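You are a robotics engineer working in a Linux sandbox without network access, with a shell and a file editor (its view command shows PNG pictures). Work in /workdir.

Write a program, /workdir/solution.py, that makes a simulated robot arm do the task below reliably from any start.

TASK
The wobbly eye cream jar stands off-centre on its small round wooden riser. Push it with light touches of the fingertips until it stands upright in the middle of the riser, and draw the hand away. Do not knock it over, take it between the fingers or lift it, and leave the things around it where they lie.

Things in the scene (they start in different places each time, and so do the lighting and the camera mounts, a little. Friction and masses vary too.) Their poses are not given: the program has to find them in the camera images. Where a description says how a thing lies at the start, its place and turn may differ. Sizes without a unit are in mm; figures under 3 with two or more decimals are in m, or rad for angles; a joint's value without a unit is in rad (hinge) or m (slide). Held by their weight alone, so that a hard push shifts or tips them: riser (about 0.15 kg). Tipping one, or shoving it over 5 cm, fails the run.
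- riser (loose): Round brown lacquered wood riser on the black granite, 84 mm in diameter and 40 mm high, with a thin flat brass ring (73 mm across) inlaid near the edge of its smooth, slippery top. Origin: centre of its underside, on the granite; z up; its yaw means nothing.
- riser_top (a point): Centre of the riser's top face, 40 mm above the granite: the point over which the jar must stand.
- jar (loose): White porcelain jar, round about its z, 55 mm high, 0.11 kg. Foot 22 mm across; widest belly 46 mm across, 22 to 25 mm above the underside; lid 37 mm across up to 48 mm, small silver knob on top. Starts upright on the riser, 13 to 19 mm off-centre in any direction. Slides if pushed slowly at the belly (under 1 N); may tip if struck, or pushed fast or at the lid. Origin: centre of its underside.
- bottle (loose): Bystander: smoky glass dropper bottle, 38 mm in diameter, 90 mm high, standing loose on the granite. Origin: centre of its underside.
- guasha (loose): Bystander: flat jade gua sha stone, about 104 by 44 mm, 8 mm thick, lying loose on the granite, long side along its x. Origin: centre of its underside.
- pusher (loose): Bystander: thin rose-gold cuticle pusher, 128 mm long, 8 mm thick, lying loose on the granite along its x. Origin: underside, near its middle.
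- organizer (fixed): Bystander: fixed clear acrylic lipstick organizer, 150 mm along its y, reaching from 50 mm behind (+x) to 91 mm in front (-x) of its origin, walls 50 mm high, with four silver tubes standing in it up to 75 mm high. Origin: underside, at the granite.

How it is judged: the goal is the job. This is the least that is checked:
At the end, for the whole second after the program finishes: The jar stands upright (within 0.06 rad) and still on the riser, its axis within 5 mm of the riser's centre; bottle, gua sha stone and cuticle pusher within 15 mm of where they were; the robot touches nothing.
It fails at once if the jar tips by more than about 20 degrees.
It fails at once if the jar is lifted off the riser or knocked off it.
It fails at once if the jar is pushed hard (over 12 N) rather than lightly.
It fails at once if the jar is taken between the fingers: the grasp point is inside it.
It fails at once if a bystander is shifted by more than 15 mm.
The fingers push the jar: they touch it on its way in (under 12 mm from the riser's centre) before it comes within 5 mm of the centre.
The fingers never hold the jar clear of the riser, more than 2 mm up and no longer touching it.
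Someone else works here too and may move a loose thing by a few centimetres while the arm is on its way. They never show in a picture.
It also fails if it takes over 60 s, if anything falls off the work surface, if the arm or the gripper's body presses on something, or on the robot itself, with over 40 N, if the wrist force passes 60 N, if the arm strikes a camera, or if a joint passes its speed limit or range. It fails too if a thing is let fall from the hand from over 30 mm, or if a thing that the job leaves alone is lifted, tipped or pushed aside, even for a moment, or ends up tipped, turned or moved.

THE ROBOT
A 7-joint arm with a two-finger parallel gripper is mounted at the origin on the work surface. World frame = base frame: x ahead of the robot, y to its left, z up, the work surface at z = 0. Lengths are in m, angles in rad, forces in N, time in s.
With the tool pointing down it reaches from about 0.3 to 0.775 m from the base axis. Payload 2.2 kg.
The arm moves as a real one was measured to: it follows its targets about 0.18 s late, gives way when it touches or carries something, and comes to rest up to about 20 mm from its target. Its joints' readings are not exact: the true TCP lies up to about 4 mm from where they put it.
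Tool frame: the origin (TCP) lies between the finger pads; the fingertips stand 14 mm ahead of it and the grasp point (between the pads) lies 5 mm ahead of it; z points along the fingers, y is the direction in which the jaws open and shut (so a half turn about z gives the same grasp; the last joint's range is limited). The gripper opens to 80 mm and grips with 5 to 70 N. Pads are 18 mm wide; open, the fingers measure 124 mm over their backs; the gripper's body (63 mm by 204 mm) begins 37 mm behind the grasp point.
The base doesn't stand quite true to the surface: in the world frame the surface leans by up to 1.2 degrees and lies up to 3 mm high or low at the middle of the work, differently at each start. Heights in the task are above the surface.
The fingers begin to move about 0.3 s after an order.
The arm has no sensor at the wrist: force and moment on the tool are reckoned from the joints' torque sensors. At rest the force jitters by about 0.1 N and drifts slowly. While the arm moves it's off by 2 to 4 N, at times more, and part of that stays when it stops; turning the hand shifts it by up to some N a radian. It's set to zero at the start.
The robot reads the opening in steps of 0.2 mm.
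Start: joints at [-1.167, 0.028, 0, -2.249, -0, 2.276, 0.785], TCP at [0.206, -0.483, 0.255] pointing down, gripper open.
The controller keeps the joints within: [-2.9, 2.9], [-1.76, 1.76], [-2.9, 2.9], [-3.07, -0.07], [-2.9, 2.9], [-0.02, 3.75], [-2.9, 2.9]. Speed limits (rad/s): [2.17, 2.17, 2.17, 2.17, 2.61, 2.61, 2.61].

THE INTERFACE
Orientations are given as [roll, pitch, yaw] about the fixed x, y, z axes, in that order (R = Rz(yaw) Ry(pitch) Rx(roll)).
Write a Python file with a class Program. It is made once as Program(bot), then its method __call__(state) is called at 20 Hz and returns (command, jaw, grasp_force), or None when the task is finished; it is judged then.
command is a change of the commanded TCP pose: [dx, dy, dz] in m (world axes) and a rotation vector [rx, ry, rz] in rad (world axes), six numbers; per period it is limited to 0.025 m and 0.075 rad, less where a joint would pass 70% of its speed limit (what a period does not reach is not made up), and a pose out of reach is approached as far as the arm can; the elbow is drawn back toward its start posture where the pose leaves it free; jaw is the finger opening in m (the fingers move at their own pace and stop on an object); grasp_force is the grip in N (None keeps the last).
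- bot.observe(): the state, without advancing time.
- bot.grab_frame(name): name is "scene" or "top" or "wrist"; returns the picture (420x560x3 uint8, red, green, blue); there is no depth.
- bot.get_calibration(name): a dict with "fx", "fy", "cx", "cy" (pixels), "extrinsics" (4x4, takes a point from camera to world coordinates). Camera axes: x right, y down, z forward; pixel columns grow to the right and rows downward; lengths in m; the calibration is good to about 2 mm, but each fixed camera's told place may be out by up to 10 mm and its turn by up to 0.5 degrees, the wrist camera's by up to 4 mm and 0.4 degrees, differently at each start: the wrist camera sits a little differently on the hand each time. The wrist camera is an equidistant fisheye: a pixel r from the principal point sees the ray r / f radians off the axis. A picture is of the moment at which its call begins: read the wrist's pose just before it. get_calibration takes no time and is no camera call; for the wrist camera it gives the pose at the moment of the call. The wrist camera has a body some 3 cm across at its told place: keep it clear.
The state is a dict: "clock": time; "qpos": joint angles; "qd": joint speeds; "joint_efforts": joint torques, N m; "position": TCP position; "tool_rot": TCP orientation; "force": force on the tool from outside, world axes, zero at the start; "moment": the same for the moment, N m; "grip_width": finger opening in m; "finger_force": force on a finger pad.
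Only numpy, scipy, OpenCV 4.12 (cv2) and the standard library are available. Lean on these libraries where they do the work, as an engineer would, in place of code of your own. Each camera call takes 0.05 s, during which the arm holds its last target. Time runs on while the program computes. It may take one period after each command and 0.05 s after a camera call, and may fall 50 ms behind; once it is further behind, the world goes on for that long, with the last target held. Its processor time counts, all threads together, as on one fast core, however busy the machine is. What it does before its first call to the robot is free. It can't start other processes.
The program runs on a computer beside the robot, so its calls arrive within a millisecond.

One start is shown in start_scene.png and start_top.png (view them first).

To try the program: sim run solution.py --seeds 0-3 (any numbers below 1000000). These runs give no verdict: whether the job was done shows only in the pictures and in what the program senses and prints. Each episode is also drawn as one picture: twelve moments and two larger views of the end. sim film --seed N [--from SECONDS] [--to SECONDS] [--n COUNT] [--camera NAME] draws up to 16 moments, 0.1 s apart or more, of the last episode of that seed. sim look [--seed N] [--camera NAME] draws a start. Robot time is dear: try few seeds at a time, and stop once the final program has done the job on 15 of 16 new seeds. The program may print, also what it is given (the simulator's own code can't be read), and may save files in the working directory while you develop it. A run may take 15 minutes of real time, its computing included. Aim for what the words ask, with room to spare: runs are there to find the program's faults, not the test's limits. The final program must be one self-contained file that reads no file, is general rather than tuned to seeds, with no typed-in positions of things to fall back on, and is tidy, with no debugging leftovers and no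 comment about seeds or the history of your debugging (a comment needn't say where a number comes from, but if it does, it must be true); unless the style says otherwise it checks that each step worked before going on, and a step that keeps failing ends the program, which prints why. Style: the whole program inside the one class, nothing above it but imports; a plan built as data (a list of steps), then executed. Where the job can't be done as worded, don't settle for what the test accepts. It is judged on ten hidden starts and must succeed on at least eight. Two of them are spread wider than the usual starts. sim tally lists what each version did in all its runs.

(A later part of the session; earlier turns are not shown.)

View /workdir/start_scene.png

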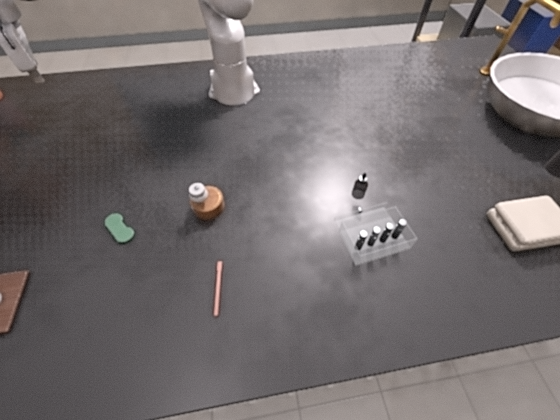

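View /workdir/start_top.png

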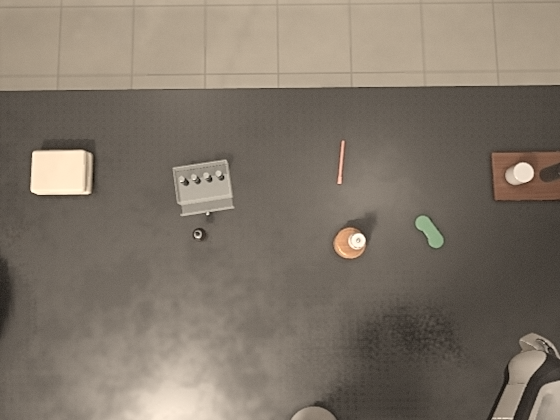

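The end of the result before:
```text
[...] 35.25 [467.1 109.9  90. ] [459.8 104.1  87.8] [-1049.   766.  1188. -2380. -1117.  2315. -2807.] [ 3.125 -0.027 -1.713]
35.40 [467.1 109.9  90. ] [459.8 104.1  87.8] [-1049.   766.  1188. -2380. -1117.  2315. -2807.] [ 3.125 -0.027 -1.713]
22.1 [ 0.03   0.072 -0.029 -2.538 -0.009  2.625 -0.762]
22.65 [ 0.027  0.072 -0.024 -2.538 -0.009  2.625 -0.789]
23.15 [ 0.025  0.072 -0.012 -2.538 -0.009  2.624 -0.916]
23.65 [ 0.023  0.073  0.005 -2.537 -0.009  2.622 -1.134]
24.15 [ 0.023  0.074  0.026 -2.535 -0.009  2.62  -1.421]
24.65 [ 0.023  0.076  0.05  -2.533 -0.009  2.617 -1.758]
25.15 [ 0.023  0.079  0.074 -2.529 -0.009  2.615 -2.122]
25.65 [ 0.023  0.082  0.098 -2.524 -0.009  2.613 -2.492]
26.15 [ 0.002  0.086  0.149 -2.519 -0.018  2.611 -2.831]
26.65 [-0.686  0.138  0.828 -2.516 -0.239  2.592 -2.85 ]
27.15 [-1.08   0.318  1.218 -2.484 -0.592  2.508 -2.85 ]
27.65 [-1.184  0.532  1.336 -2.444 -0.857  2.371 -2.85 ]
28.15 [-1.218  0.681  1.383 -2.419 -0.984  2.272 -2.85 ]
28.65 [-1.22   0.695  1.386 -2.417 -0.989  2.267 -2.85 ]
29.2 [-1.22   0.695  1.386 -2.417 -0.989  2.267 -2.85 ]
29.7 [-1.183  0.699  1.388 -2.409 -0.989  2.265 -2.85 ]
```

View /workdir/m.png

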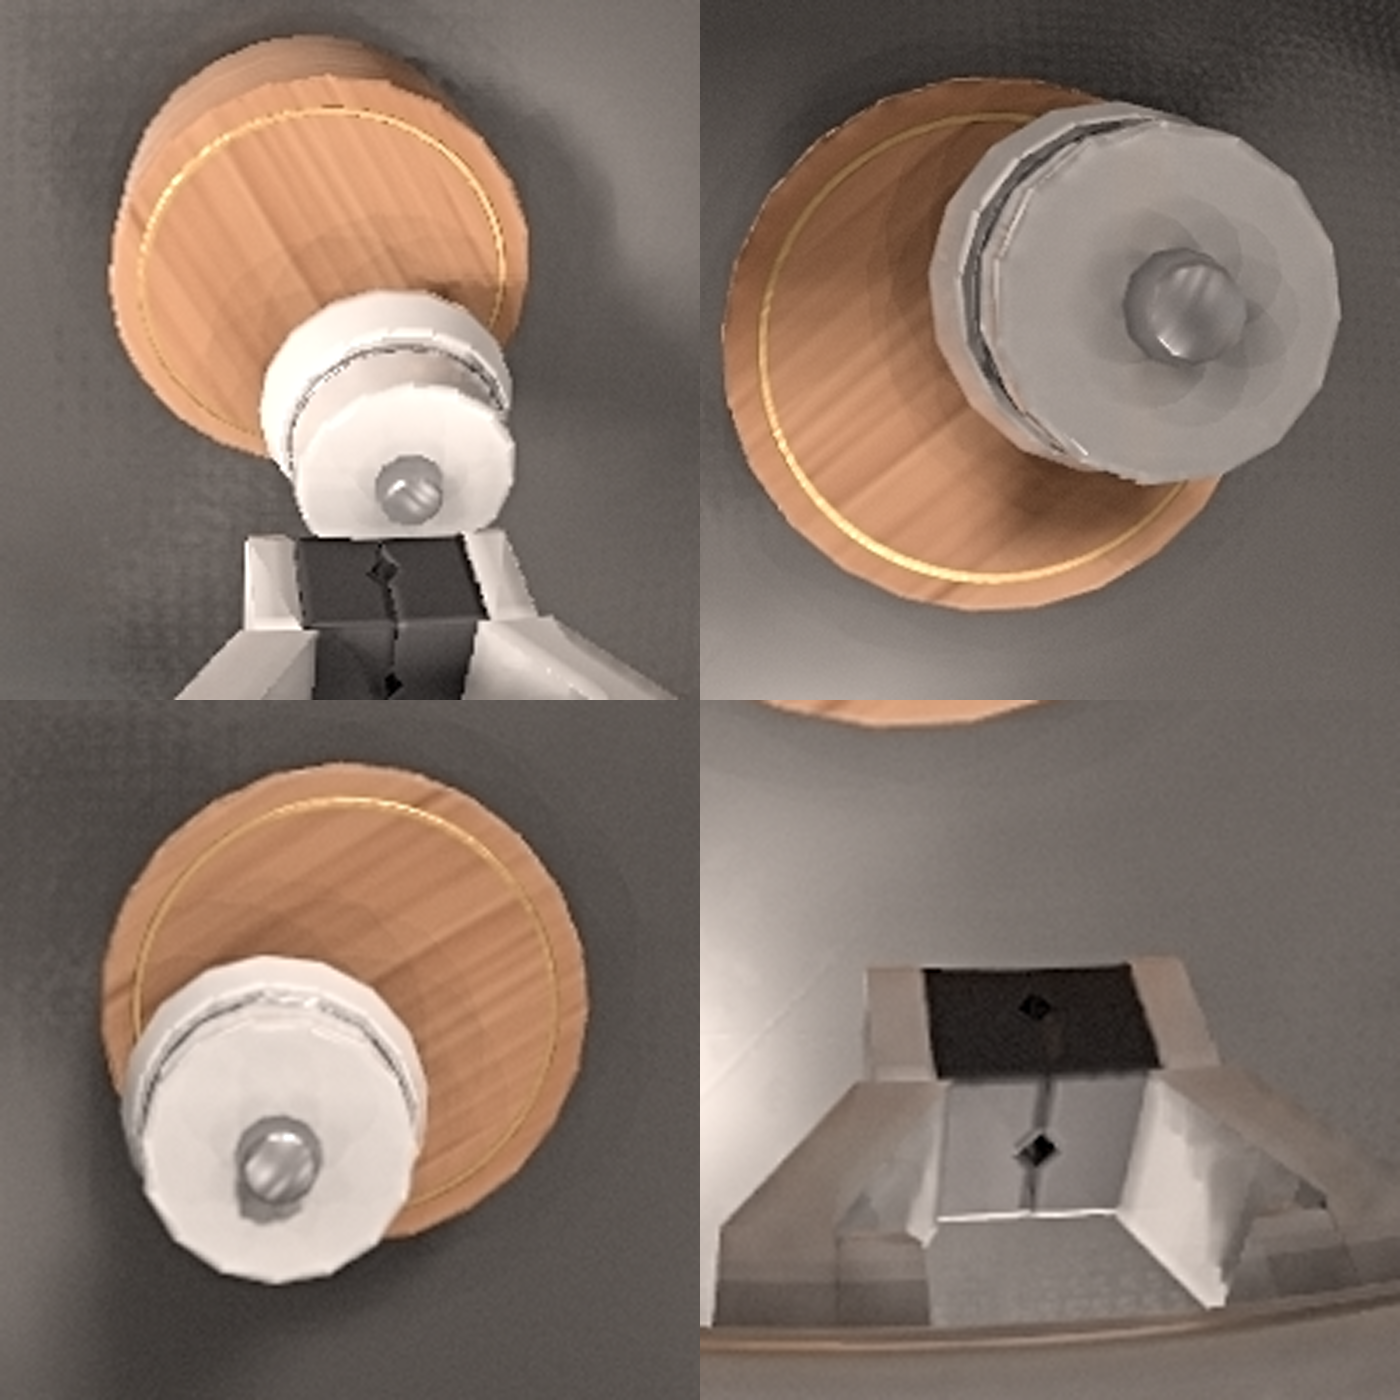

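```bash
cd /workdir; mkdir -p L; for s in $(seq 10 39); do f=$(sim look --seed $s --camera top | awk '{print $2}'); cp $f L/top_$s.png; done; for s in $(seq 10 17); do f=$(sim look --seed $s --camera wrist | awk '{print $2}'); cp $f L/wrist_$s.png; done
python3 -c "
import cv2,numpy as np
I=[cv2.imread(f'L/top_{i}.png')[110:330,130:460] for i in range(10,40)]
cv2.imwrite('m.png',np.vstack([np.hstack(I[k:k+5]) for k in range(0,30,5)]))
I=[cv2.imread(f'L/wrist_{i}.png')[260:] for i in range(10,18)]
cv2.imwrite('p.png',np.vstack([np.hstack(I[k:k+2]) for k in range(0,8,2)]))"
```

View /workdir/m.png

View /workdir/p.png

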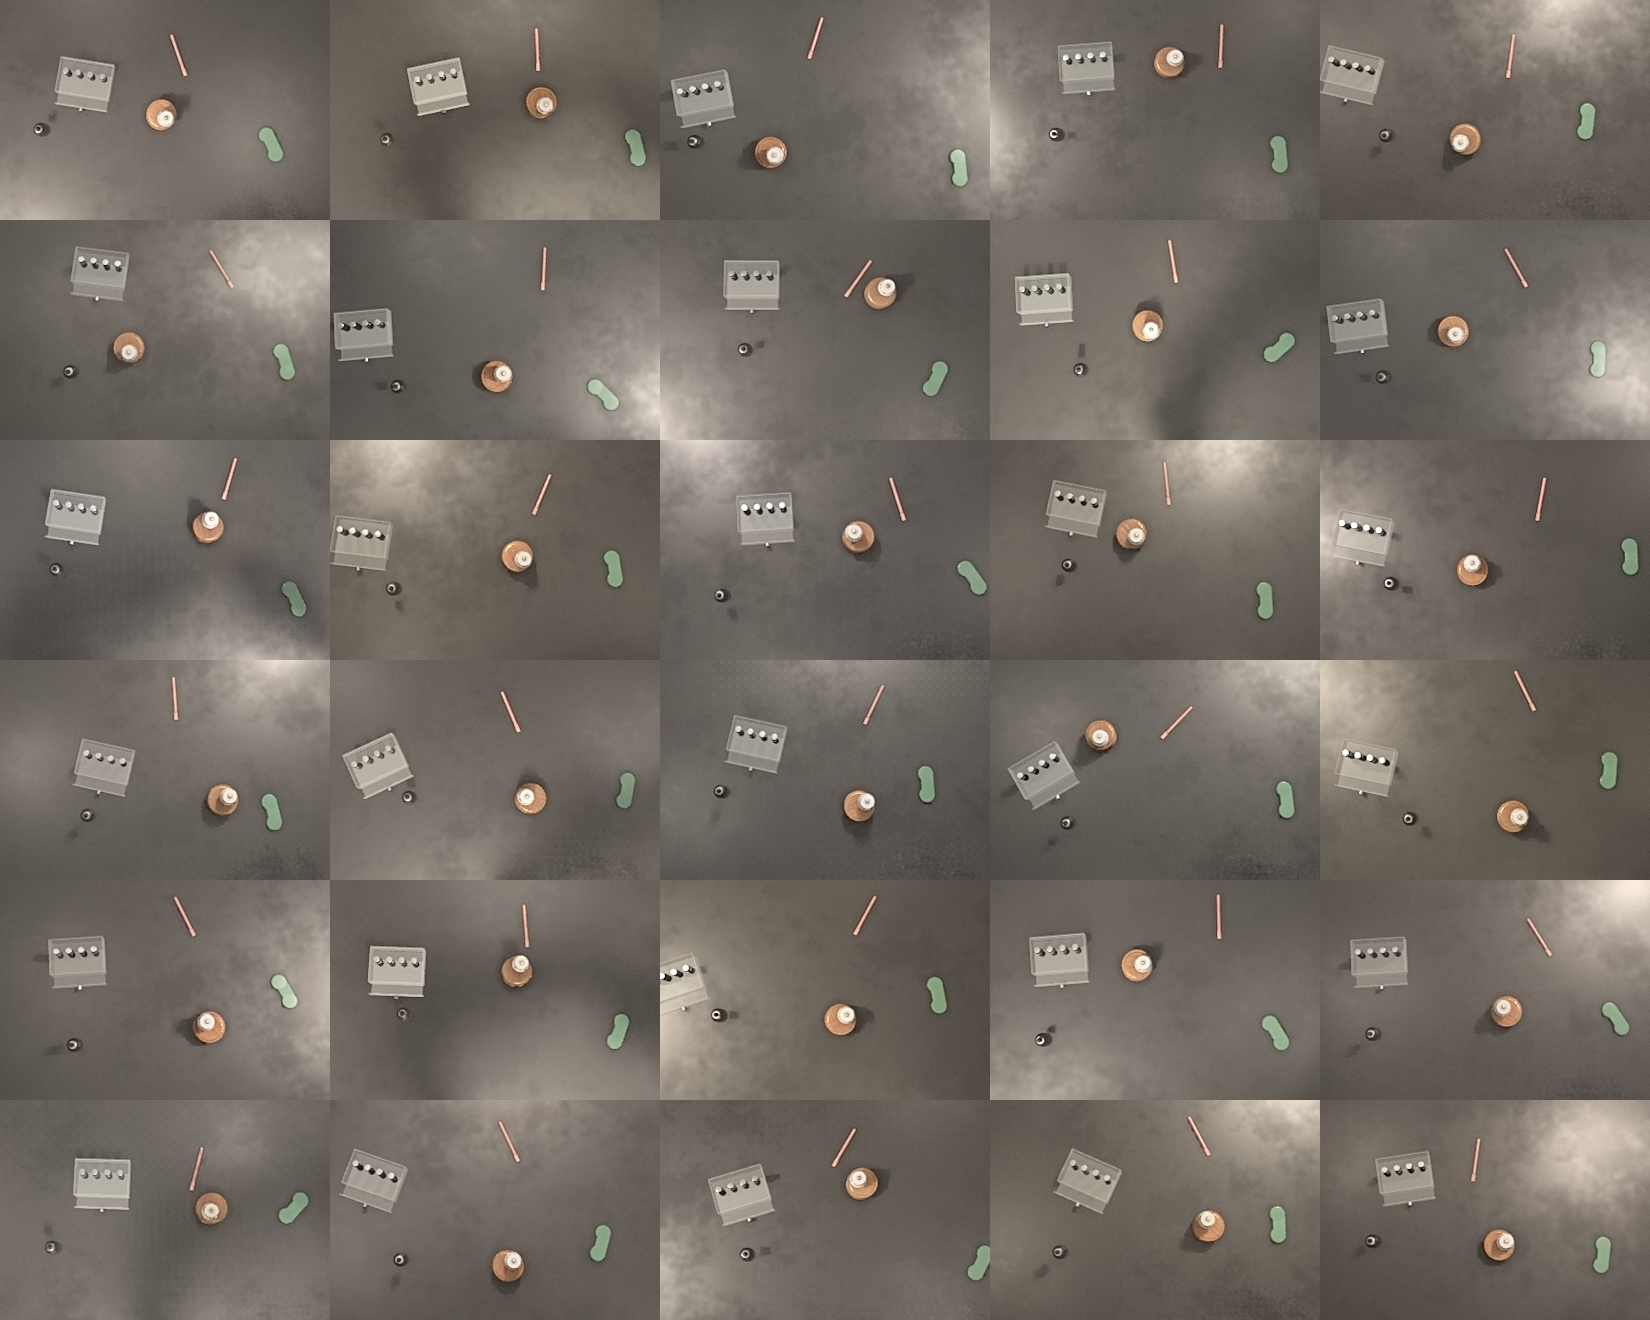

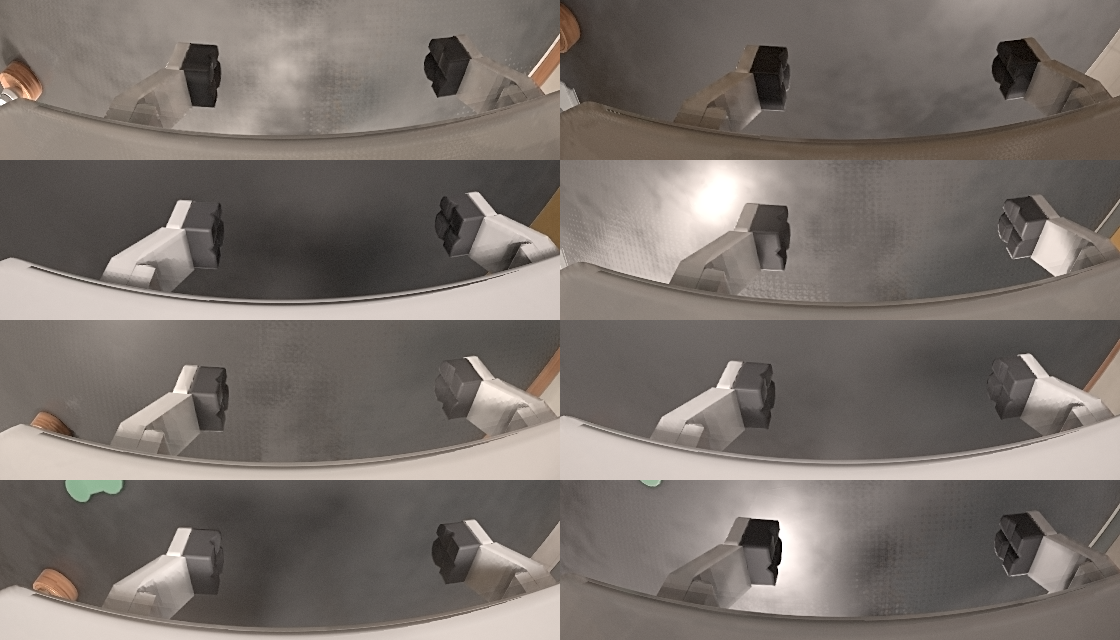

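```bash
cd /workdir; cat > solution.py <<'E'
import cv2
import numpy as np
from scipy.optimize import least_squares
from scipy.spatial.transform import Rotation


class Program:
    """Centres the jar on its riser by pushing its belly with the shut fingertips.

    The top camera finds the riser. The wrist camera then measures riser and jar
    together, from the outline of the visible wood, and watches the jar during each
    push. The hand points down and pushes along its own x axis, the camera's side.
    """

    class Failure(Exception):
        """A step did not have its intended result."""

    PERIOD = 0.05
    ARM_LAG = 0.2

    # Outlines as (height above the riser's top, radius).
    RISER_HEIGHT = 0.040
    RISER_RADIUS = 0.042
    BELLY_RADIUS = 0.023
    RISER_PROFILE = np.array([[-RISER_HEIGHT, RISER_RADIUS], [0.0, RISER_RADIUS]])
    JAR_PROFILE = np.array([[0.022, BELLY_RADIUS], [0.025, BELLY_RADIUS], [0.048, 0.0185]])

    # Hand.
    TIP_AHEAD = 0.014
    PAD_HALF_WIDTH = 0.009
    LAST_JOINT_LIMIT = 2.76

    # TCP heights above the riser's top. At PUSH_HEIGHT the pads' sides span the belly
    # and the gripper's body passes over the jar's knob.
    TRAVEL_HEIGHT = 0.16
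    HOVER_HEIGHT = 0.10
    PUSH_HEIGHT = 0.019 + TIP_AHEAD

    VIEW_BACK = 0.045       # TCP behind the riser's centre for a view from above
    LANDING_GAP = 0.011     # between pads and belly while the hand goes down or up
    PUSH_SPEED = 0.007
    CREEP_SPEED = 0.002
    CENTRED = 0.0025        # no further push within this distance of the centre
    TOLERANCE = 0.005

    MAX_PUSHES = 4
    MAX_TRIES = 3
    LAST_PUSH_START = 42.0  # a later push might not end within the time allowed
    PUSH_DEADLINE = 54.0

    def __init__(self, bot):
        self.bot = bot
        self.state = None
        self.riser = None       # centre of the riser's top, xyz
        self.jar = None         # the jar's axis, xy
        self.push_yaw = None
        self.pushes = 0
        self.hand_is_low = False

        # A step is (name, action, step to go back to if it fails).
        self.plan = [
            ("find riser", self.find_riser, "find riser"),
            ("go to riser", self.go_to_riser, "find riser"),
            ("survey", self.survey, "find riser"),
            ("line up", self.line_up, "survey"),
            ("lower hand", self.lower_hand, "survey"),
            ("push", self.push, "survey"),
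            ("withdraw", self.withdraw, "withdraw"),
            ("inspect", self.inspect, "survey"),
            ("leave", self.leave, "leave"),
        ]
        self.commands = self.execute()

    def __call__(self, state):
        self.state = state
        command = next(self.commands, None)
        return None if command is None else (command, 0.0, 10.0)

    def execute(self):
        """Runs the plan. An action may return the name of the step to go on with."""
        self.start_servo()
        names = [name for name, _, _ in self.plan]
        failures = dict.fromkeys(names, 0)
        index = 0
        while index < len(self.plan):
            name, action, retry_from = self.plan[index]
            try:
                following = yield from action()
            except self.Failure as why:
                print(f"Step '{name}' failed: {why}.")
                failures[name] += 1
                if self.hand_is_low:
                    yield from self.lift_clear()
                if failures[name] == self.MAX_TRIES or self.state["clock"] > self.PUSH_DEADLINE:
                    print(f"Giving up at step '{name}': out of tries or out of time.")
                    return
                following = retry_from
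            index = index + 1 if following is None else names.index(following)

    # ---------------------------------------------------------------- steps

    def find_riser(self):
        """Looks for a round, wood-coloured patch of the riser's size in the fixed cameras."""
        yield from self.hold(0.05)
        for camera in ("top", "scene"):
            found = self.spot_riser(camera)
            if found is not None:
                self.riser = found
                return
        raise self.Failure("no riser in the fixed cameras' pictures")

    def go_to_riser(self):
        yaw = self.reachable_yaw(np.arctan2(self.riser[1], self.riser[0]))
        target = self.behind(self.riser, yaw, self.VIEW_BACK, self.TRAVEL_HEIGHT)
        yield from self.move(target, yaw, speed=0.3)
        yield from self.settle(0.01)
        if self.state["grip_width"] > 0.003:
            raise self.Failure("the fingers did not shut")

    def survey(self):
        yield from self.measure_at_rest()
        return self.next_move()

    def line_up(self):
        """Hovers over the landing place, facing the way that the jar has to go."""
        for _ in range(self.MAX_TRIES):
            self.push_yaw = self.reachable_yaw(self.wanted_yaw())
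            yield from self.move(self.landing(self.HOVER_HEIGHT), self.push_yaw, speed=0.15)
            yield from self.settle(0.004)
            yield from self.measure_at_rest()
            yaw_error = self.reachable_yaw(self.wanted_yaw()) - self.push_yaw
            place_error = np.linalg.norm(self.landing(self.HOVER_HEIGHT) - self.goal)
            if abs(yaw_error) < 0.25 and place_error < 0.012:
                self.push_yaw += yaw_error
                return
        raise self.Failure("the jar's place keeps changing")

    def lower_hand(self):
        """Goes down beside the jar in stages, measuring anew after each."""
        for height, speed in ((0.078, 0.06), (self.PUSH_HEIGHT + 0.008, 0.04)):
            yield from self.move(self.landing(height), self.push_yaw, speed)
            self.hand_is_low = True
            yield from self.settle(0.002)
            before = self.jar
            yield from self.measure_at_rest()
            if np.linalg.norm(self.jar - before) > 0.006:
                raise self.Failure("the jar moved while the hand went down")
            self.push_yaw = self.reachable_yaw(self.wanted_yaw(), near=self.push_yaw)
        yield from self.move(self.landing(self.PUSH_HEIGHT), self.push_yaw, speed=0.02)
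        yield from self.settle(0.002)

    def push(self):
        """Advances, ever more slowly, until the jar is abreast of the riser's centre."""
        self.pushes += 1
        ahead = self.heading(self.push_yaw)
        riser_at_start = self.riser
        start = self.state["position"]
        longest = self.LANDING_GAP + self.still_to_go() + 0.009
        missed = 0
        while self.state["clock"] < self.PUSH_DEADLINE:
            if not self.measure(tracking=True):
                missed += 1
                if missed > 5:
                    raise self.Failure("lost sight of the jar")
                yield from self.hold(self.PERIOD)
                continue
            missed = 0
            if self.still_to_go() < 0.0005:
                return
            if np.linalg.norm(self.riser[:2] - riser_at_start[:2]) > 0.006:
                raise self.Failure("the riser is moving")
            if (self.state["position"] - start) @ ahead > longest:
                raise self.Failure("the jar does not follow the fingers")
            speed = np.clip(1.2 * self.still_to_go(), self.CREEP_SPEED, self.PUSH_SPEED)
            yield self.servo(self.goal + ahead * speed * 2 * self.PERIOD, self.push_yaw)
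        raise self.Failure("out of time")

    def withdraw(self):
        yield from self.lift_clear()
        yield from self.settle(0.008)

    def inspect(self):
        """Measures the result from above, with the fingers clear of the jar."""
        target = self.behind(self.riser, self.goal_yaw, self.VIEW_BACK, self.HOVER_HEIGHT)
        yield from self.move(target, self.goal_yaw, speed=0.1)
        yield from self.measure_at_rest()
        return self.next_move()

    def leave(self):
        target = self.behind(self.riser, self.goal_yaw, self.VIEW_BACK, self.TRAVEL_HEIGHT)
        yield from self.move(target, self.goal_yaw, speed=0.15)
        yield from self.settle(0.01)
        verdict = "Done" if self.off_centre() < self.TOLERANCE else "Not done, out of pushes or time"
        print(f"{verdict}: the jar stands {1000 * self.off_centre():.1f} mm from the centre "
              f"after {self.pushes} push(es).")

    def next_move(self):
        may_push = self.pushes < self.MAX_PUSHES and self.state["clock"] < self.LAST_PUSH_START
        return "line up" if may_push and self.off_centre() > self.CENTRED else "leave"

    def lift_clear(self):
        """Backs off the jar first, so that the rising pads cannot drag it."""
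        back = self.goal - self.LANDING_GAP * self.heading(self.goal_yaw)
        yield from self.move(back, self.goal_yaw, speed=0.04)
        yield from self.hold(0.4)
        up = np.append(back[:2], self.riser[2] + self.HOVER_HEIGHT)
        yield from self.move(up, self.goal_yaw, speed=0.09)
        self.hand_is_low = False

    # ------------------------------------------------------------- geometry

    @staticmethod
    def heading(yaw):
        return np.array([np.cos(yaw), np.sin(yaw), 0.0])

    @staticmethod
    def pointing_down(yaw):
        return Rotation.from_euler("xyz", [np.pi, 0.0, yaw])

    def behind(self, point, yaw, distance, height):
        return np.append(point[:2], self.riser[2] + height) - distance * self.heading(yaw)

    def landing(self, height):
        distance = self.BELLY_RADIUS + self.PAD_HALF_WIDTH + self.LANDING_GAP
        return self.behind(self.jar, self.push_yaw, distance, height)

    def off_centre(self):
        return np.linalg.norm(self.riser[:2] - self.jar)

    def still_to_go(self):
        return (self.riser[:2] - self.jar) @ self.heading(self.push_yaw)[:2]

    def wanted_yaw(self):
        dx, dy = self.riser[:2] - self.jar
        return np.arctan2(dy, dx)

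    def reachable_yaw(self, yaw, near=None):
        """The hand yaw closest to `yaw` that the last joint allows at the riser.

        Where that range falls short, the push is oblique and a second one finishes it.
        With `near`, the answer stays within a small turn of that yaw.
        """
        middle = np.arctan2(self.riser[1], self.riser[0]) + np.pi / 4
        around = middle if near is None else near
        turn = (yaw - around + np.pi) % (2 * np.pi) - np.pi
        if near is not None:
            turn = np.clip(turn, -0.1, 0.1)
        return np.clip(around + turn, middle - self.LAST_JOINT_LIMIT, middle + self.LAST_JOINT_LIMIT)

    # --------------------------------------------------------------- motion

    def start_servo(self):
        self.goal = np.array(self.state["position"])
        self.goal_yaw = self.state["tool_rot"][2]
        self.sent = self.goal.copy()
        self.sent_rotation = Rotation.from_euler("xyz", self.state["tool_rot"])
        self.trim = np.zeros(6)
        self.trail = [np.r_[self.state["clock"], self.goal, self.goal_yaw]]

    def servo(self, goal, yaw, gain=2.0):
        """One command towards a pose, with an integral trim against the joints' friction."""
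        now = self.state["clock"]
        elapsed = min(now - self.trail[-1][0], 2 * self.PERIOD)
        trail = np.array(self.trail)
        due = np.array([np.interp(now - self.ARM_LAG, trail[:, 0], column) for column in trail.T[1:]])
        attitude = Rotation.from_euler("xyz", self.state["tool_rot"])
        error = np.r_[due[:3] - self.state["position"],
                      (self.pointing_down(due[3]) * attitude.inv()).as_rotvec()]
        self.trim += gain * elapsed * error
        self.trim = np.clip(self.trim, *np.outer([-1, 1], [0.025] * 3 + [0.05] * 3))

        self.goal, self.goal_yaw = goal, yaw
        self.trail = self.trail[-20:] + [np.r_[now, goal, yaw]]
        position = goal + self.trim[:3]
        rotation = Rotation.from_rotvec(self.trim[3:]) * self.pointing_down(yaw)
        command = np.r_[position - self.sent, (rotation * self.sent_rotation.inv()).as_rotvec()]
        self.sent, self.sent_rotation = position, rotation
        return command

    def move(self, target, yaw, speed):
        """A smooth straight move; `speed` is its peak."""
        start, start_yaw = self.goal, self.goal_yaw
        distance, turn = np.linalg.norm(target - start), abs(yaw - start_yaw)
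        duration = max(1.5 * distance / speed, 1.5 * turn / 1.35, 0.3)
        gain = 2.0 if distance < 0.1 and turn < 0.3 else 0.5
        count = int(np.ceil(duration / self.PERIOD))
        for u in np.arange(1, count + 1) / count:
            share = u * u * (3 - 2 * u)
            yield self.servo(start + share * (target - start),
                             start_yaw + share * (yaw - start_yaw), gain)

    def hold(self, seconds):
        for _ in range(round(seconds / self.PERIOD)):
            yield self.servo(self.goal, self.goal_yaw)

    def settle(self, tolerance):
        deadline = self.state["clock"] + 3.0
        while np.linalg.norm(self.state["position"] - self.goal) > tolerance:
            if self.state["clock"] > deadline:
                raise self.Failure("the arm did not reach its target")
            yield from self.hold(self.PERIOD)

    # --------------------------------------------------------------- vision

    def photograph(self, camera):
        calibration = self.bot.get_calibration(camera)
        return self.bot.grab_frame(camera), calibration

    @staticmethod
    def wood_mask(picture):
        """Orange-brown pixels, their edge put at half the local strength of that colour."""
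        picture = cv2.GaussianBlur(picture, (3, 3), 0)
        hsv = cv2.cvtColor(picture, cv2.COLOR_RGB2HSV)
        coloured = cv2.inRange(hsv, (3, 80, 35), (28, 255, 255))
        coloured &= cv2.inRange(cv2.subtract(picture[..., 0], picture[..., 1]), 12, 255)
        warmth = cv2.subtract(picture[..., 0], picture[..., 2])
        strong = warmth > cv2.dilate(warmth, np.ones((5, 5), np.uint8)) // 2
        mask = (strong & (coloured > 0)).astype(np.uint8)
        return cv2.morphologyEx(mask, cv2.MORPH_CLOSE, cv2.getStructuringElement(cv2.MORPH_ELLIPSE, (7, 7)))

    @staticmethod
    def sight_lines(pixels, calibration, fisheye):
        """The camera's place, and each pixel's line of sight as xy shift per unit of z."""
        flat = (pixels - [calibration["cx"], calibration["cy"]]) / [calibration["fx"], calibration["fy"]]
        if fisheye:
            angle = np.linalg.norm(flat, axis=1, keepdims=True)
            rays = np.hstack([flat * np.sinc(angle / np.pi), np.cos(angle)])
        else:
            rays = np.hstack([flat, np.ones((len(flat), 1))])
        pose = np.asarray(calibration["extrinsics"])
        rays = rays @ pose[:3, :3].T
        return pose[:3, 3], rays[:, :2] / np.minimum(rays[:, 2:], -0.05)

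    def wood_patches(self, mask, calibration, fisheye, height):
        """Patches that could be the riser, best first, as (centre, outline pixels)."""
        outlines, family = cv2.findContours(mask, cv2.RETR_CCOMP, cv2.CHAIN_APPROX_NONE)
        patches = []
        for index, outline in enumerate(outlines):
            if family[0, index, 3] >= 0 or len(outline) < 40:
                continue
            eye, slopes = self.sight_lines(outline[:, 0], calibration, fisheye)
            points = (eye[:2] + slopes * (height - eye[2])).astype(np.float32)
            centre, radius = cv2.minEnclosingCircle(points)
            filled = cv2.contourArea(cv2.convexHull(points)) / (np.pi * radius ** 2)
            size = radius / self.RISER_RADIUS
            if 0.75 < size < 1.5 and filled > 0.5 and 0.25 < np.hypot(*centre) < 0.85:
                holes = [hole for hole, links in zip(outlines, family[0]) if links[3] == index]
                pixels = np.vstack([outline] + holes)[:, 0]
                patches.append((abs(size - 1) - filled, np.append(centre, height), pixels))
        return [patch[1:] for patch in sorted(patches, key=lambda patch: patch[0])]

    def spot_riser(self, camera):
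        picture, calibration = self.photograph(camera)
        patches = self.wood_patches(self.wood_mask(picture), calibration, False, self.RISER_HEIGHT)
        return patches[0][0] if patches else None

    @staticmethod
    def outside(eye, slopes, axis, level, profile):
        """How far each line of sight passes outside a round body; negative if it hits it."""
        heights = level + profile[:, 0] - eye[2]
        crossings = eye[:2] + heights[:, None, None] * slopes - axis
        return (np.linalg.norm(crossings, axis=2) - profile[:, 1:]).min(axis=0)

    def fit_outline(self, picture, calibration, tracking):
        """Riser (xyz) and jar (xy) from one wrist picture, or None if they do not fit it.

        Every point on the edge of the visible wood lies on the riser's outline or on the jar's.
        """
        patches = self.wood_patches(self.wood_mask(picture), calibration, True, self.riser[2])
        patches = [patch for patch in patches if np.linalg.norm(patch[0] - self.riser) < 0.1]
        if not patches:
            return None
        centre, pixels = patches[0]
        pixels = pixels[((pixels > 0) & (pixels < np.array(picture.shape[1::-1]) - 1)).all(axis=1)]
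        eye, slopes = self.sight_lines(pixels[::len(pixels) // 250 + 1], calibration, True)

        def off_riser(riser):
            return self.outside(eye, slopes, riser[:2], riser[2], self.RISER_PROFILE)

        def off_jar(riser, jar):
            return self.outside(eye, slopes, jar, riser[2], self.JAR_PROFILE)

        def misfit(guess):
            return np.maximum(off_riser(guess[:3]), -off_jar(guess[:3], guess[3:]))

        def refine(residuals, guess, scale):
            return least_squares(residuals, guess, loss="cauchy", f_scale=scale, x_scale=0.001,
                                 ftol=1e-4, max_nfev=15).x

        if tracking:
            guess = np.r_[self.riser, self.jar]
        else:
            riser = refine(off_riser, centre, 0.001)
            grid = np.mgrid[-0.032:0.033:0.004, -0.032:0.033:0.004].reshape(2, -1).T
            guess = min((np.r_[riser, riser[:2] + offset] for offset in grid),
                        key=lambda trial: np.minimum(abs(misfit(trial)), 0.004).sum())
            guess = refine(misfit, guess, 0.0015)
        best = refine(misfit, guess, 0.0006)

        riser, jar = best[:3], best[3:]
        on_riser, on_jar = abs(off_riser(riser)) < 0.0012, abs(off_jar(riser, jar)) < 0.0012
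        self.quality = (on_riser.mean(), on_jar.mean(), (on_riser | on_jar).mean())
        plausible = (on_riser.mean() > 0.3 and on_jar.mean() > 0.12 and (on_riser | on_jar).mean() > 0.65
                     and abs(riser[2] - self.RISER_HEIGHT) < 0.02)
        return (riser, jar) if plausible else None

    def measure(self, tracking=False):
        found = self.fit_outline(*self.photograph("wrist"), tracking)
        if found is not None:
            self.riser, self.jar = found
        return found is not None

    def measure_at_rest(self):
        for _ in range(self.MAX_TRIES):
            yield from self.hold(0.15)
            if self.measure():
                return
        raise self.Failure("the wrist camera sees no upright jar on the riser")
E
cat > off.py <<'E'
import pickle,glob,cv2,numpy as np,time,sys
from solution import Program
from scipy.spatial.transform import Rotation as Ro
np.set_printoptions(suppress=True,linewidth=200,precision=2)
def proj(P,c):
    E=c['extrinsics'];q=(np.atleast_2d(P)-E[:3,3])@E[:3,:3];r=np.hypot(q[:,0],q[:,1]);a=np.arctan2(r,q[:,2])
    return q[:,:2]/r[:,None]*a[:,None]*c['fx']+[c['cx'],c['cy']]
def draw(im,c,st,f,S=2):
    o=cv2.resize(im[...,::-1],None,fx=S,fy=S,interpolation=cv2.INTER_CUBIC)
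    def pts(P,col):
        for u in proj(P,c): cv2.circle(o,tuple(((u+.5)*S-.5).round().astype(int).tolist()),1,col,-1)
    cs,_=cv2.findContours(Program.wood_mask(im),cv2.RETR_LIST,cv2.CHAIN_APPROX_NONE)
    for k in cs:
        for u in k[:,0]: o[u[1]*S,u[0]*S]=(255,0,0)
    a=np.linspace(0,6.28,30);C=lambda xy,z,r:np.c_[xy[0]+r*np.cos(a),xy[1]+r*np.sin(a),a*0+z]
    if f is not None:
        r,j=f
        pts(C(r,r[2],.0365),(0,255,0));pts(C(j,r[2]+.023,.023),(0,0,255));pts(C(j,r[2]+.048,.0185),(255,0,255));pts(C(j,r[2]+.051,.0005),(0,255,255))
    R=Ro.from_euler('xyz',st['tool_rot']).as_matrix()
    pts(np.array([[.009,y,z] for y in(-.0076,0,.0076) for z in(-.004,.014)]+[[-.009,0,-.004]])@R.T+st['position'],(0,255,255))
    return o
if __name__=='__main__':
    log,pics=pickle.load(open(glob.glob('d/ex1*')[0],'rb'))
    P=Program(None);O=[]
    for n,st,c,im in pics:
        if n!='wrist':
            print(n,[p[0]*1000 for p in P.wood_patches(P.wood_mask(im),c,False,.04)]);continue
        P.riser=np.array([.467,.05,.04]);t=time.time();f=P.fit_outline(im,c,False);t=time.time()-t
        if f is None: print('none');continue
        P.riser,P.jar=f;t2=time.time();P.fit_outline(im,c,True);t2=time.time()-t2
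        print(f[0]*1000,(f[1]-f[0][:2])*1000,np.array(P.quality),'%.3f %.3f'%(t,t2))
        O.append(draw(im,c,st,f)[20:800,380:920])
    cv2.imwrite('m.png',np.vstack([np.hstack([O[i] for i in r]) for r in([0,1,2],[7,9,10])]))
    c=pics[0][2]
    for s in range(10,40):
        im=cv2.imread(f'L/top_{s}.png')[...,::-1].copy();print(s,[p[0][:2]*1000 for p in P.wood_patches(P.wood_mask(im),c,False,.04)])
E
python3 off.py
```

View /workdir/m.png

```text
top [array([466.74,  49.45,  40.  ])]
scene [array([479.61,  57.42,  40.  ])]
none
top []
scene [array([478.94,  55.97,  40.  ])]
[455.33  41.18  38.01] [-12.52  -9.36] [0.63 0.28 0.9 ] 0.038 0.007
[455.39  44.3   37.37] [-13.43  -9.98] [0.7  0.26 0.96] 0.043 0.008
[455.53  43.17  37.82] [-13.23  -9.87] [0.64 0.3  0.94] 0.041 0.008
[455.43  43.19  37.68] [-13.03  -9.83] [0.64 0.3  0.94] 0.052 0.008
[455.2   43.22  37.86] [-13.12  -9.87] [0.57 0.3  0.86] 0.043 0.007
[455.23  43.27  38.02] [-13.1   -9.96] [0.58 0.3  0.87] 0.038 0.008
[455.41  43.23  37.82] [-13.13  -9.9 ] [0.62 0.3  0.93] 0.048 0.009
[460.81  42.29  37.3 ] [-13.15  -9.99] [0.67 0.34 1.  ] 0.043 0.009
[459.84  49.38  38.59] [-13.36 -10.4 ] [0.65 0.36 1.  ] 0.034 0.005
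[459.29  49.6   38.74] [-13.39 -10.17] [0.66 0.35 1.  ] 0.033 0.005
top []
scene [array([479.94,  56.36,  40.  ])]
[458.26  50.23  37.65] [-13.66 -10.58] [0.66 0.37 1.  ] 0.046 0.008
[458.38  50.26  37.8 ] [-13.66 -10.65] [0.66 0.37 1.  ] 0.039 0.006
[461.    49.01  39.29] [-13.41  -9.98] [0.66 0.34 1.  ] 0.037 0.009
10 [array([574.16,  30.61])]
11 [array([ 610.51, -107.5 ])]
12 [array([467.5 , 169.86])]
13 [array([724.15, -18.66])]
14 [array([504.98,  75.12])]
15 [array([536.28, 121.25])]
16 [array([458.38,  14.81])]
17 [array([ 692.81, -135.96])]
18 [array([599.74,  42.27])]
19 [array([581.14, 109.95])]
20 [array([652.45, -98.78])]
21 [array([570.13, -41.47])]
22 [array([625.07, -74.96])]
23 [array([631.24,  86.34])]
24 [array([530.94,  53.87])]
25 [array([ 504.41, -137.9 ])]
26 [array([509.5 , -80.26])]
27 [array([489.02, -75.73])]
28 [array([682.24, 174.59])]
29 [array([459.85, -58.94])]
30 [array([ 484.36, -102.42])]
31 [array([639.87, -40.16])]
32 [array([505.28, -23.38])]
33 [array([657.42,  71.34])]
34 [array([527.03, -40.32])]
35 [array([ 592.25, -109.17])]
36 [array([431.75, -16.6 ])]
37 [array([663.71, -81.43])]
38 [array([ 542.44, -129.41])]
39 [array([490.67, -20.67])]
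```

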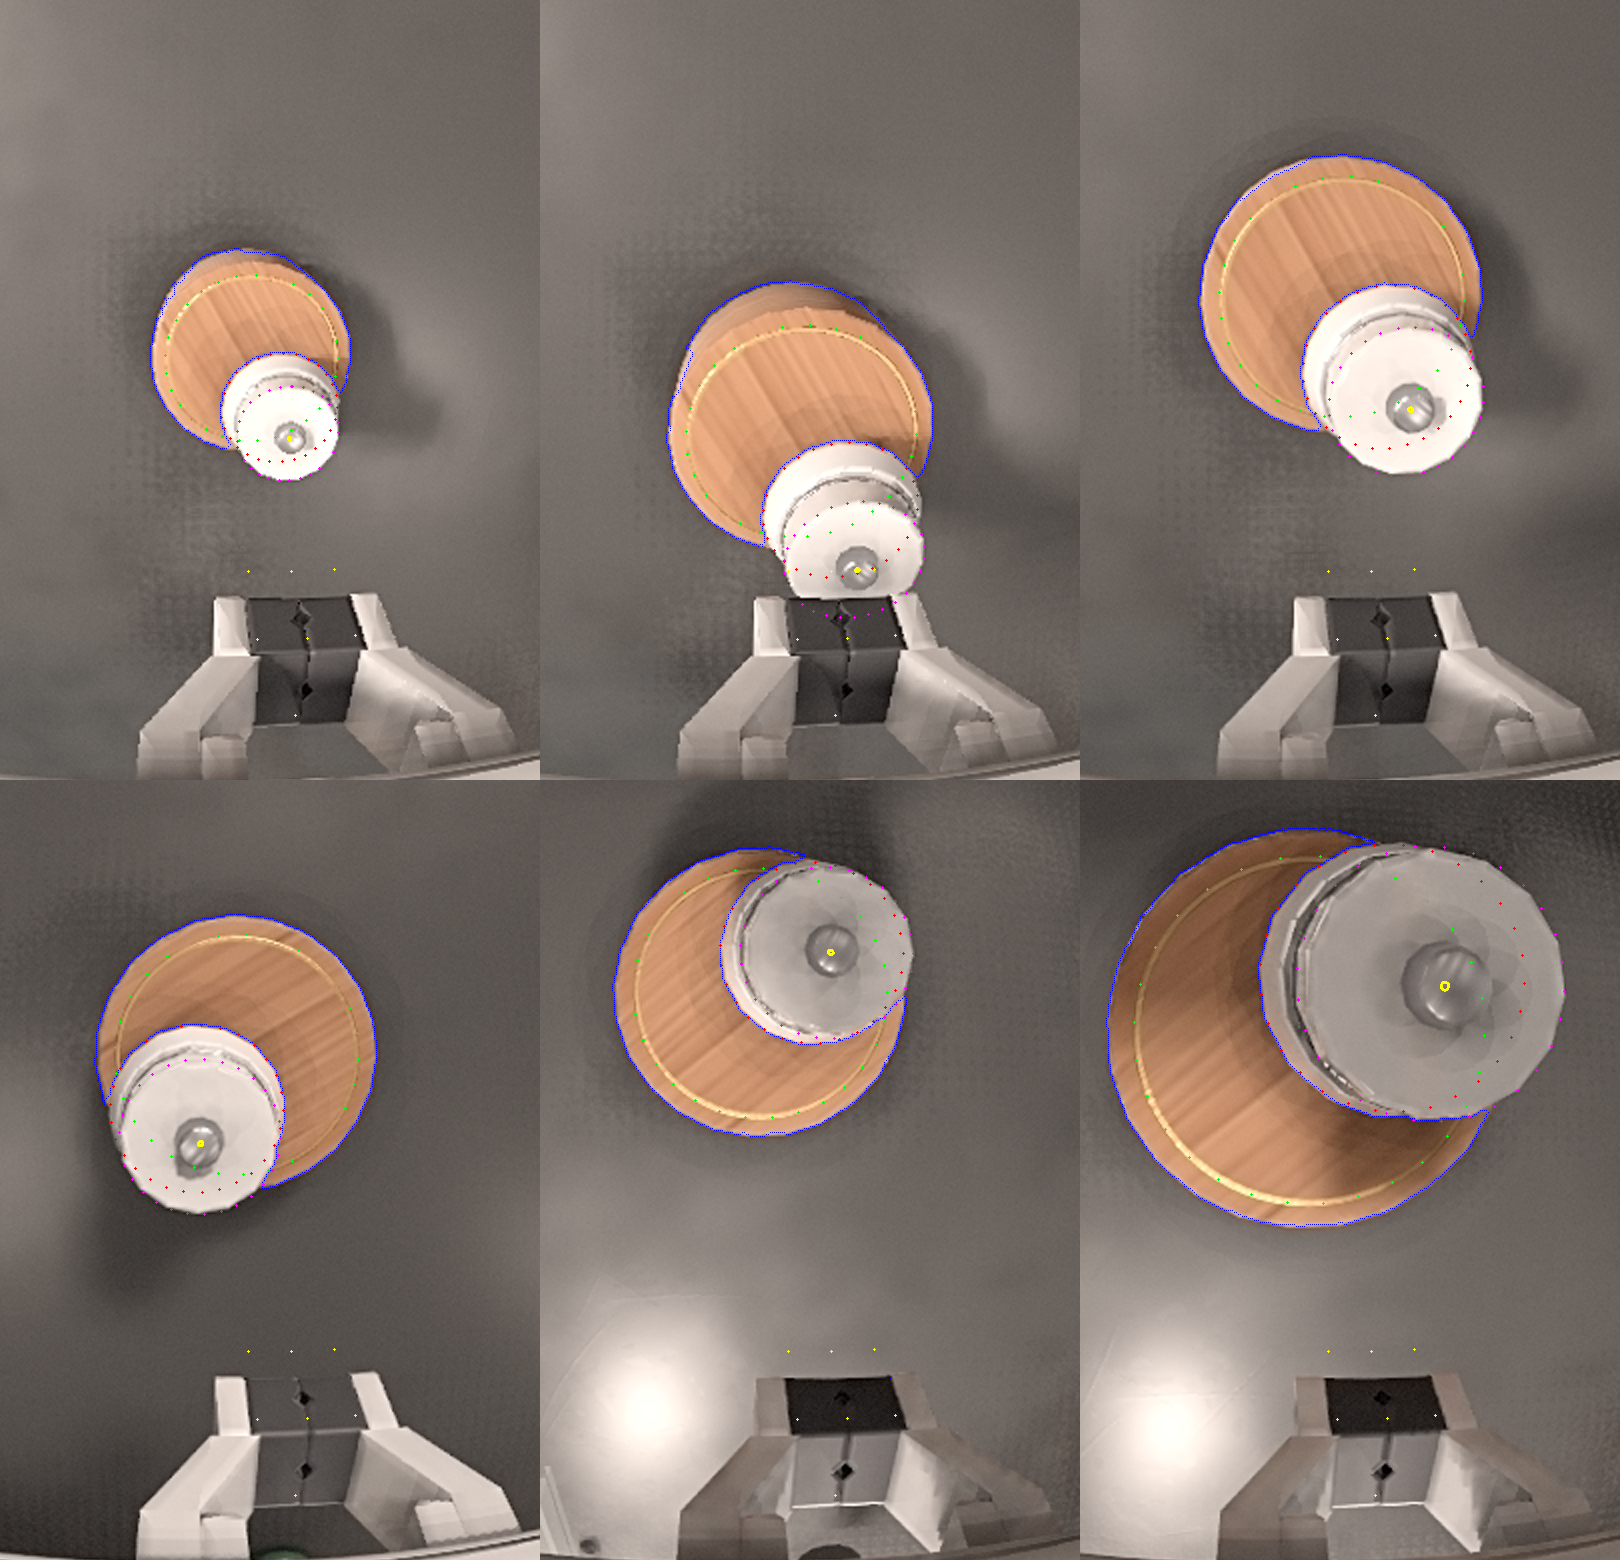

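```bash
cd /workdir; python3 - <<'E'
s=open('solution.py').read()
a=s.index("    def wanted_yaw(self):");b=s.index("    # --------------------------------------------------------------- motion")
s=s[:a]+'''    def best_yaw(self, near=None):
        """The hand yaw most nearly in line with the jar's way that the arm can take.

        Where the last joint's range or the reach falls short, the push is oblique and
        a second one finishes it. With `near`, yaws far from that one are left out.
        """
        yaws = np.arange(-3.5, 5.0, 0.005)
        headings = np.c_[np.cos(yaws), np.sin(yaws)]
        landings = self.jar - self.STAND_OFF * headings
        last_joint = np.arctan2(landings[:, 1], landings[:, 0]) + np.pi / 4 - yaws
        possible = (abs(last_joint) < self.LAST_JOINT_LIMIT) & (np.hypot(*landings.T) < self.REACH)
        if near is not None:
            possible &= abs(yaws - near) < 0.3
        if not possible.any():
            raise self.Failure("no side of the jar is within reach")
        progress = headings @ (self.riser[:2] - self.jar)
        return yaws[possible][np.argmax(progress[possible])]

'''+s[b:]
s=s.replace("yaw = self.reachable_yaw(np.arctan2(self.riser[1], self.riser[0]))","yaw = np.arctan2(self.riser[1], self.riser[0])")
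a=s.index("        for _ in range(self.MAX_TRIES):\n            self.push_yaw");b=s.index('        raise self.Failure("the jar\'s place')
s=s[:a]+'''        self.push_yaw = self.best_yaw()
        for _ in range(self.MAX_TRIES):
            yield from self.move(self.landing(self.HOVER_HEIGHT), self.push_yaw, speed=0.15)
            yield from self.settle(0.004)
            before = self.jar - self.riser[:2]
            yield from self.measure_at_rest()
            disturbed = np.linalg.norm(self.jar - self.riser[:2] - before) > 0.003
            self.push_yaw = self.best_yaw(near=None if disturbed else self.push_yaw)
            if not disturbed and np.linalg.norm(self.landing(self.HOVER_HEIGHT) - self.goal) < 0.012:
                return
'''+s[b:]
s=s.replace("self.reachable_yaw(self.wanted_yaw(), near=self.push_yaw)","self.best_yaw(near=self.push_yaw)")
s=s.replace('''        distance = self.BELLY_RADIUS + self.PAD_HALF_WIDTH + self.LANDING_GAP
        return self.behind(self.jar, self.push_yaw, distance, height)''','''        return self.behind(self.jar, self.push_yaw, self.STAND_OFF, height)''')
s=s.replace("    PUSH_SPEED =","    STAND_OFF = BELLY_RADIUS + PAD_HALF_WIDTH + LANDING_GAP\n    PUSH_SPEED =")
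s=s.replace("    LAST_JOINT_LIMIT = 2.76\n","    LAST_JOINT_LIMIT = 2.78\n    REACH = 0.76\n").replace("# Hand.","# Hand and arm.")
s=s.replace('''        back = self.goal - self.LANDING_GAP * self.heading(self.goal_yaw)
''','''        ahead = self.heading(self.push_yaw)
        back = self.goal - ahead * max((self.goal - self.landing(self.PUSH_HEIGHT)) @ ahead, 0.0)
''')
s=s.replace("        self.quality = (on_riser.mean(), on_jar.mean(), (on_riser | on_jar).mean())\n","")
open('solution.py','w').write(s)
E
cat > tail.txt <<'E'

import pickle,time
Base=Program
class Program(Base):
    def __init__(s,bot):
        super().__init__(bot); s.log=[]; s.pics=[]; s.step=''
        def wrap(n,f):
            def g():
                s.step=n; print('%.1f %s;'%(s.state['clock'],n),end=' '); return (yield from f())
            return g
        s.plan=[(n,wrap(n,f),r) for n,f,r in s.plan]
    def fit_outline(s,im,c,tr):
        f=super().fit_outline(im,c,tr); s.pics.append((s.step,s.bot.observe(),c,im,f)); return f
    def __call__(s,st):
        r=super().__call__(st); s.log.append((s.step,st,s.goal,s.goal_yaw,s.trim.copy()))
        if r is None:
            n='d/r_%d.pkl'%(time.time()*10%1e7); pickle.dump((s.log,s.pics),open(n,'wb')); print(n)
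        return r
E
cat > an.py <<'E'
import pickle,sys,cv2,numpy as np
from off import draw
np.set_printoptions(suppress=True,linewidth=200,precision=1)
rows=[]
for fn in sys.argv[2:]:
    log,pics=pickle.load(open(fn,'rb')); print(fn)
    for i,(step,st,c,im,f) in enumerate(pics):
        if step=='push' and i%int(sys.argv[1]) and pics[i+1][0]=='push': continue
        if f is None: print(step,'None');continue
        y=st['tool_rot'][2];M=np.array([[np.cos(y),np.sin(y)],[-np.sin(y),np.cos(y)]])
        print('%5.1f %-10s'%(st['clock'],step),'riser',f[0]*1e3,'jar(hand axes)',M@(f[1]-f[0][:2])*1e3,'tcp-jar',M@(st['position'][:2]-f[1])*1e3,'tip h %.1f'%((st['position'][2]-f[0][2]-.014)*1e3),'yaw %.3f q7 %.2f'%(y,st['qpos'][6]),st['force'])
    k=[i for i,p in enumerate(pics) if p[0]=='push'] or [0]
    rows.append(np.hstack([draw(pics[i][3],pics[i][2],pics[i][1],pics[i][4])[140:780,400:900] for i in(k[0],k[len(k)//2],k[-1],-1)]))
    lp=[p for p in pics if p[0]=='push' and p[4] is not None]
    if lp:
      f=lp[-1][4];t=lp[-1][1]['clock'];y=lp[-1][1]['tool_rot'][2];h=np.array([np.cos(y),np.sin(y)])
      print('withdraw',[(round(float((st['position'][:2]-f[1])@h*1e3),1),round(float(st['position'][2]-f[0][2]-.014)*1e3)) for s,st,*_ in log if s=='withdraw' and st['clock']>=t][::3])
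cv2.imwrite('m.png',np.vstack(rows))
E
cat solution.py tail.txt > dev.py; sim run dev.py --seeds 1-2
```

```text
seed 1: ran (18.0 s)
  peaks (forces smoothed over 0.04 s; joint_speed as a share of its limit): {'wrist_N': 1.02, 'joint_speed': 0.56}
  printed:
    0.0 find riser; 0.1 go to riser; 3.8 survey; 3.9 line up; 5.2 lower hand; 8.8 push; 13.3 withdraw; 15.5 inspect; 15.9 leave; Done: the jar stands 1.0 mm from the centre after 1 push(es).
    d/r_2151791.pkl
seed 2: ran (19.3 s)
  peaks (forces smoothed over 0.04 s; joint_speed as a share of its limit): {'wrist_N': 0.98, 'joint_speed': 0.43}
  printed:
    0.0 find riser; 0.1 go to riser; 3.0 survey; 3.2 line up; 5.3 lower hand; 9.3 push; 14.6 withdraw; 16.8 inspect; 17.2 leave; Done: the jar stands 1.0 mm from the centre after 1 push(es).
    d/r_2151824.pkl
seed 1 drawn, picture: /workdir/pics/film_3_1.png
seed 2 drawn, picture: /workdir/pics/film_3_2.png
2 run
```

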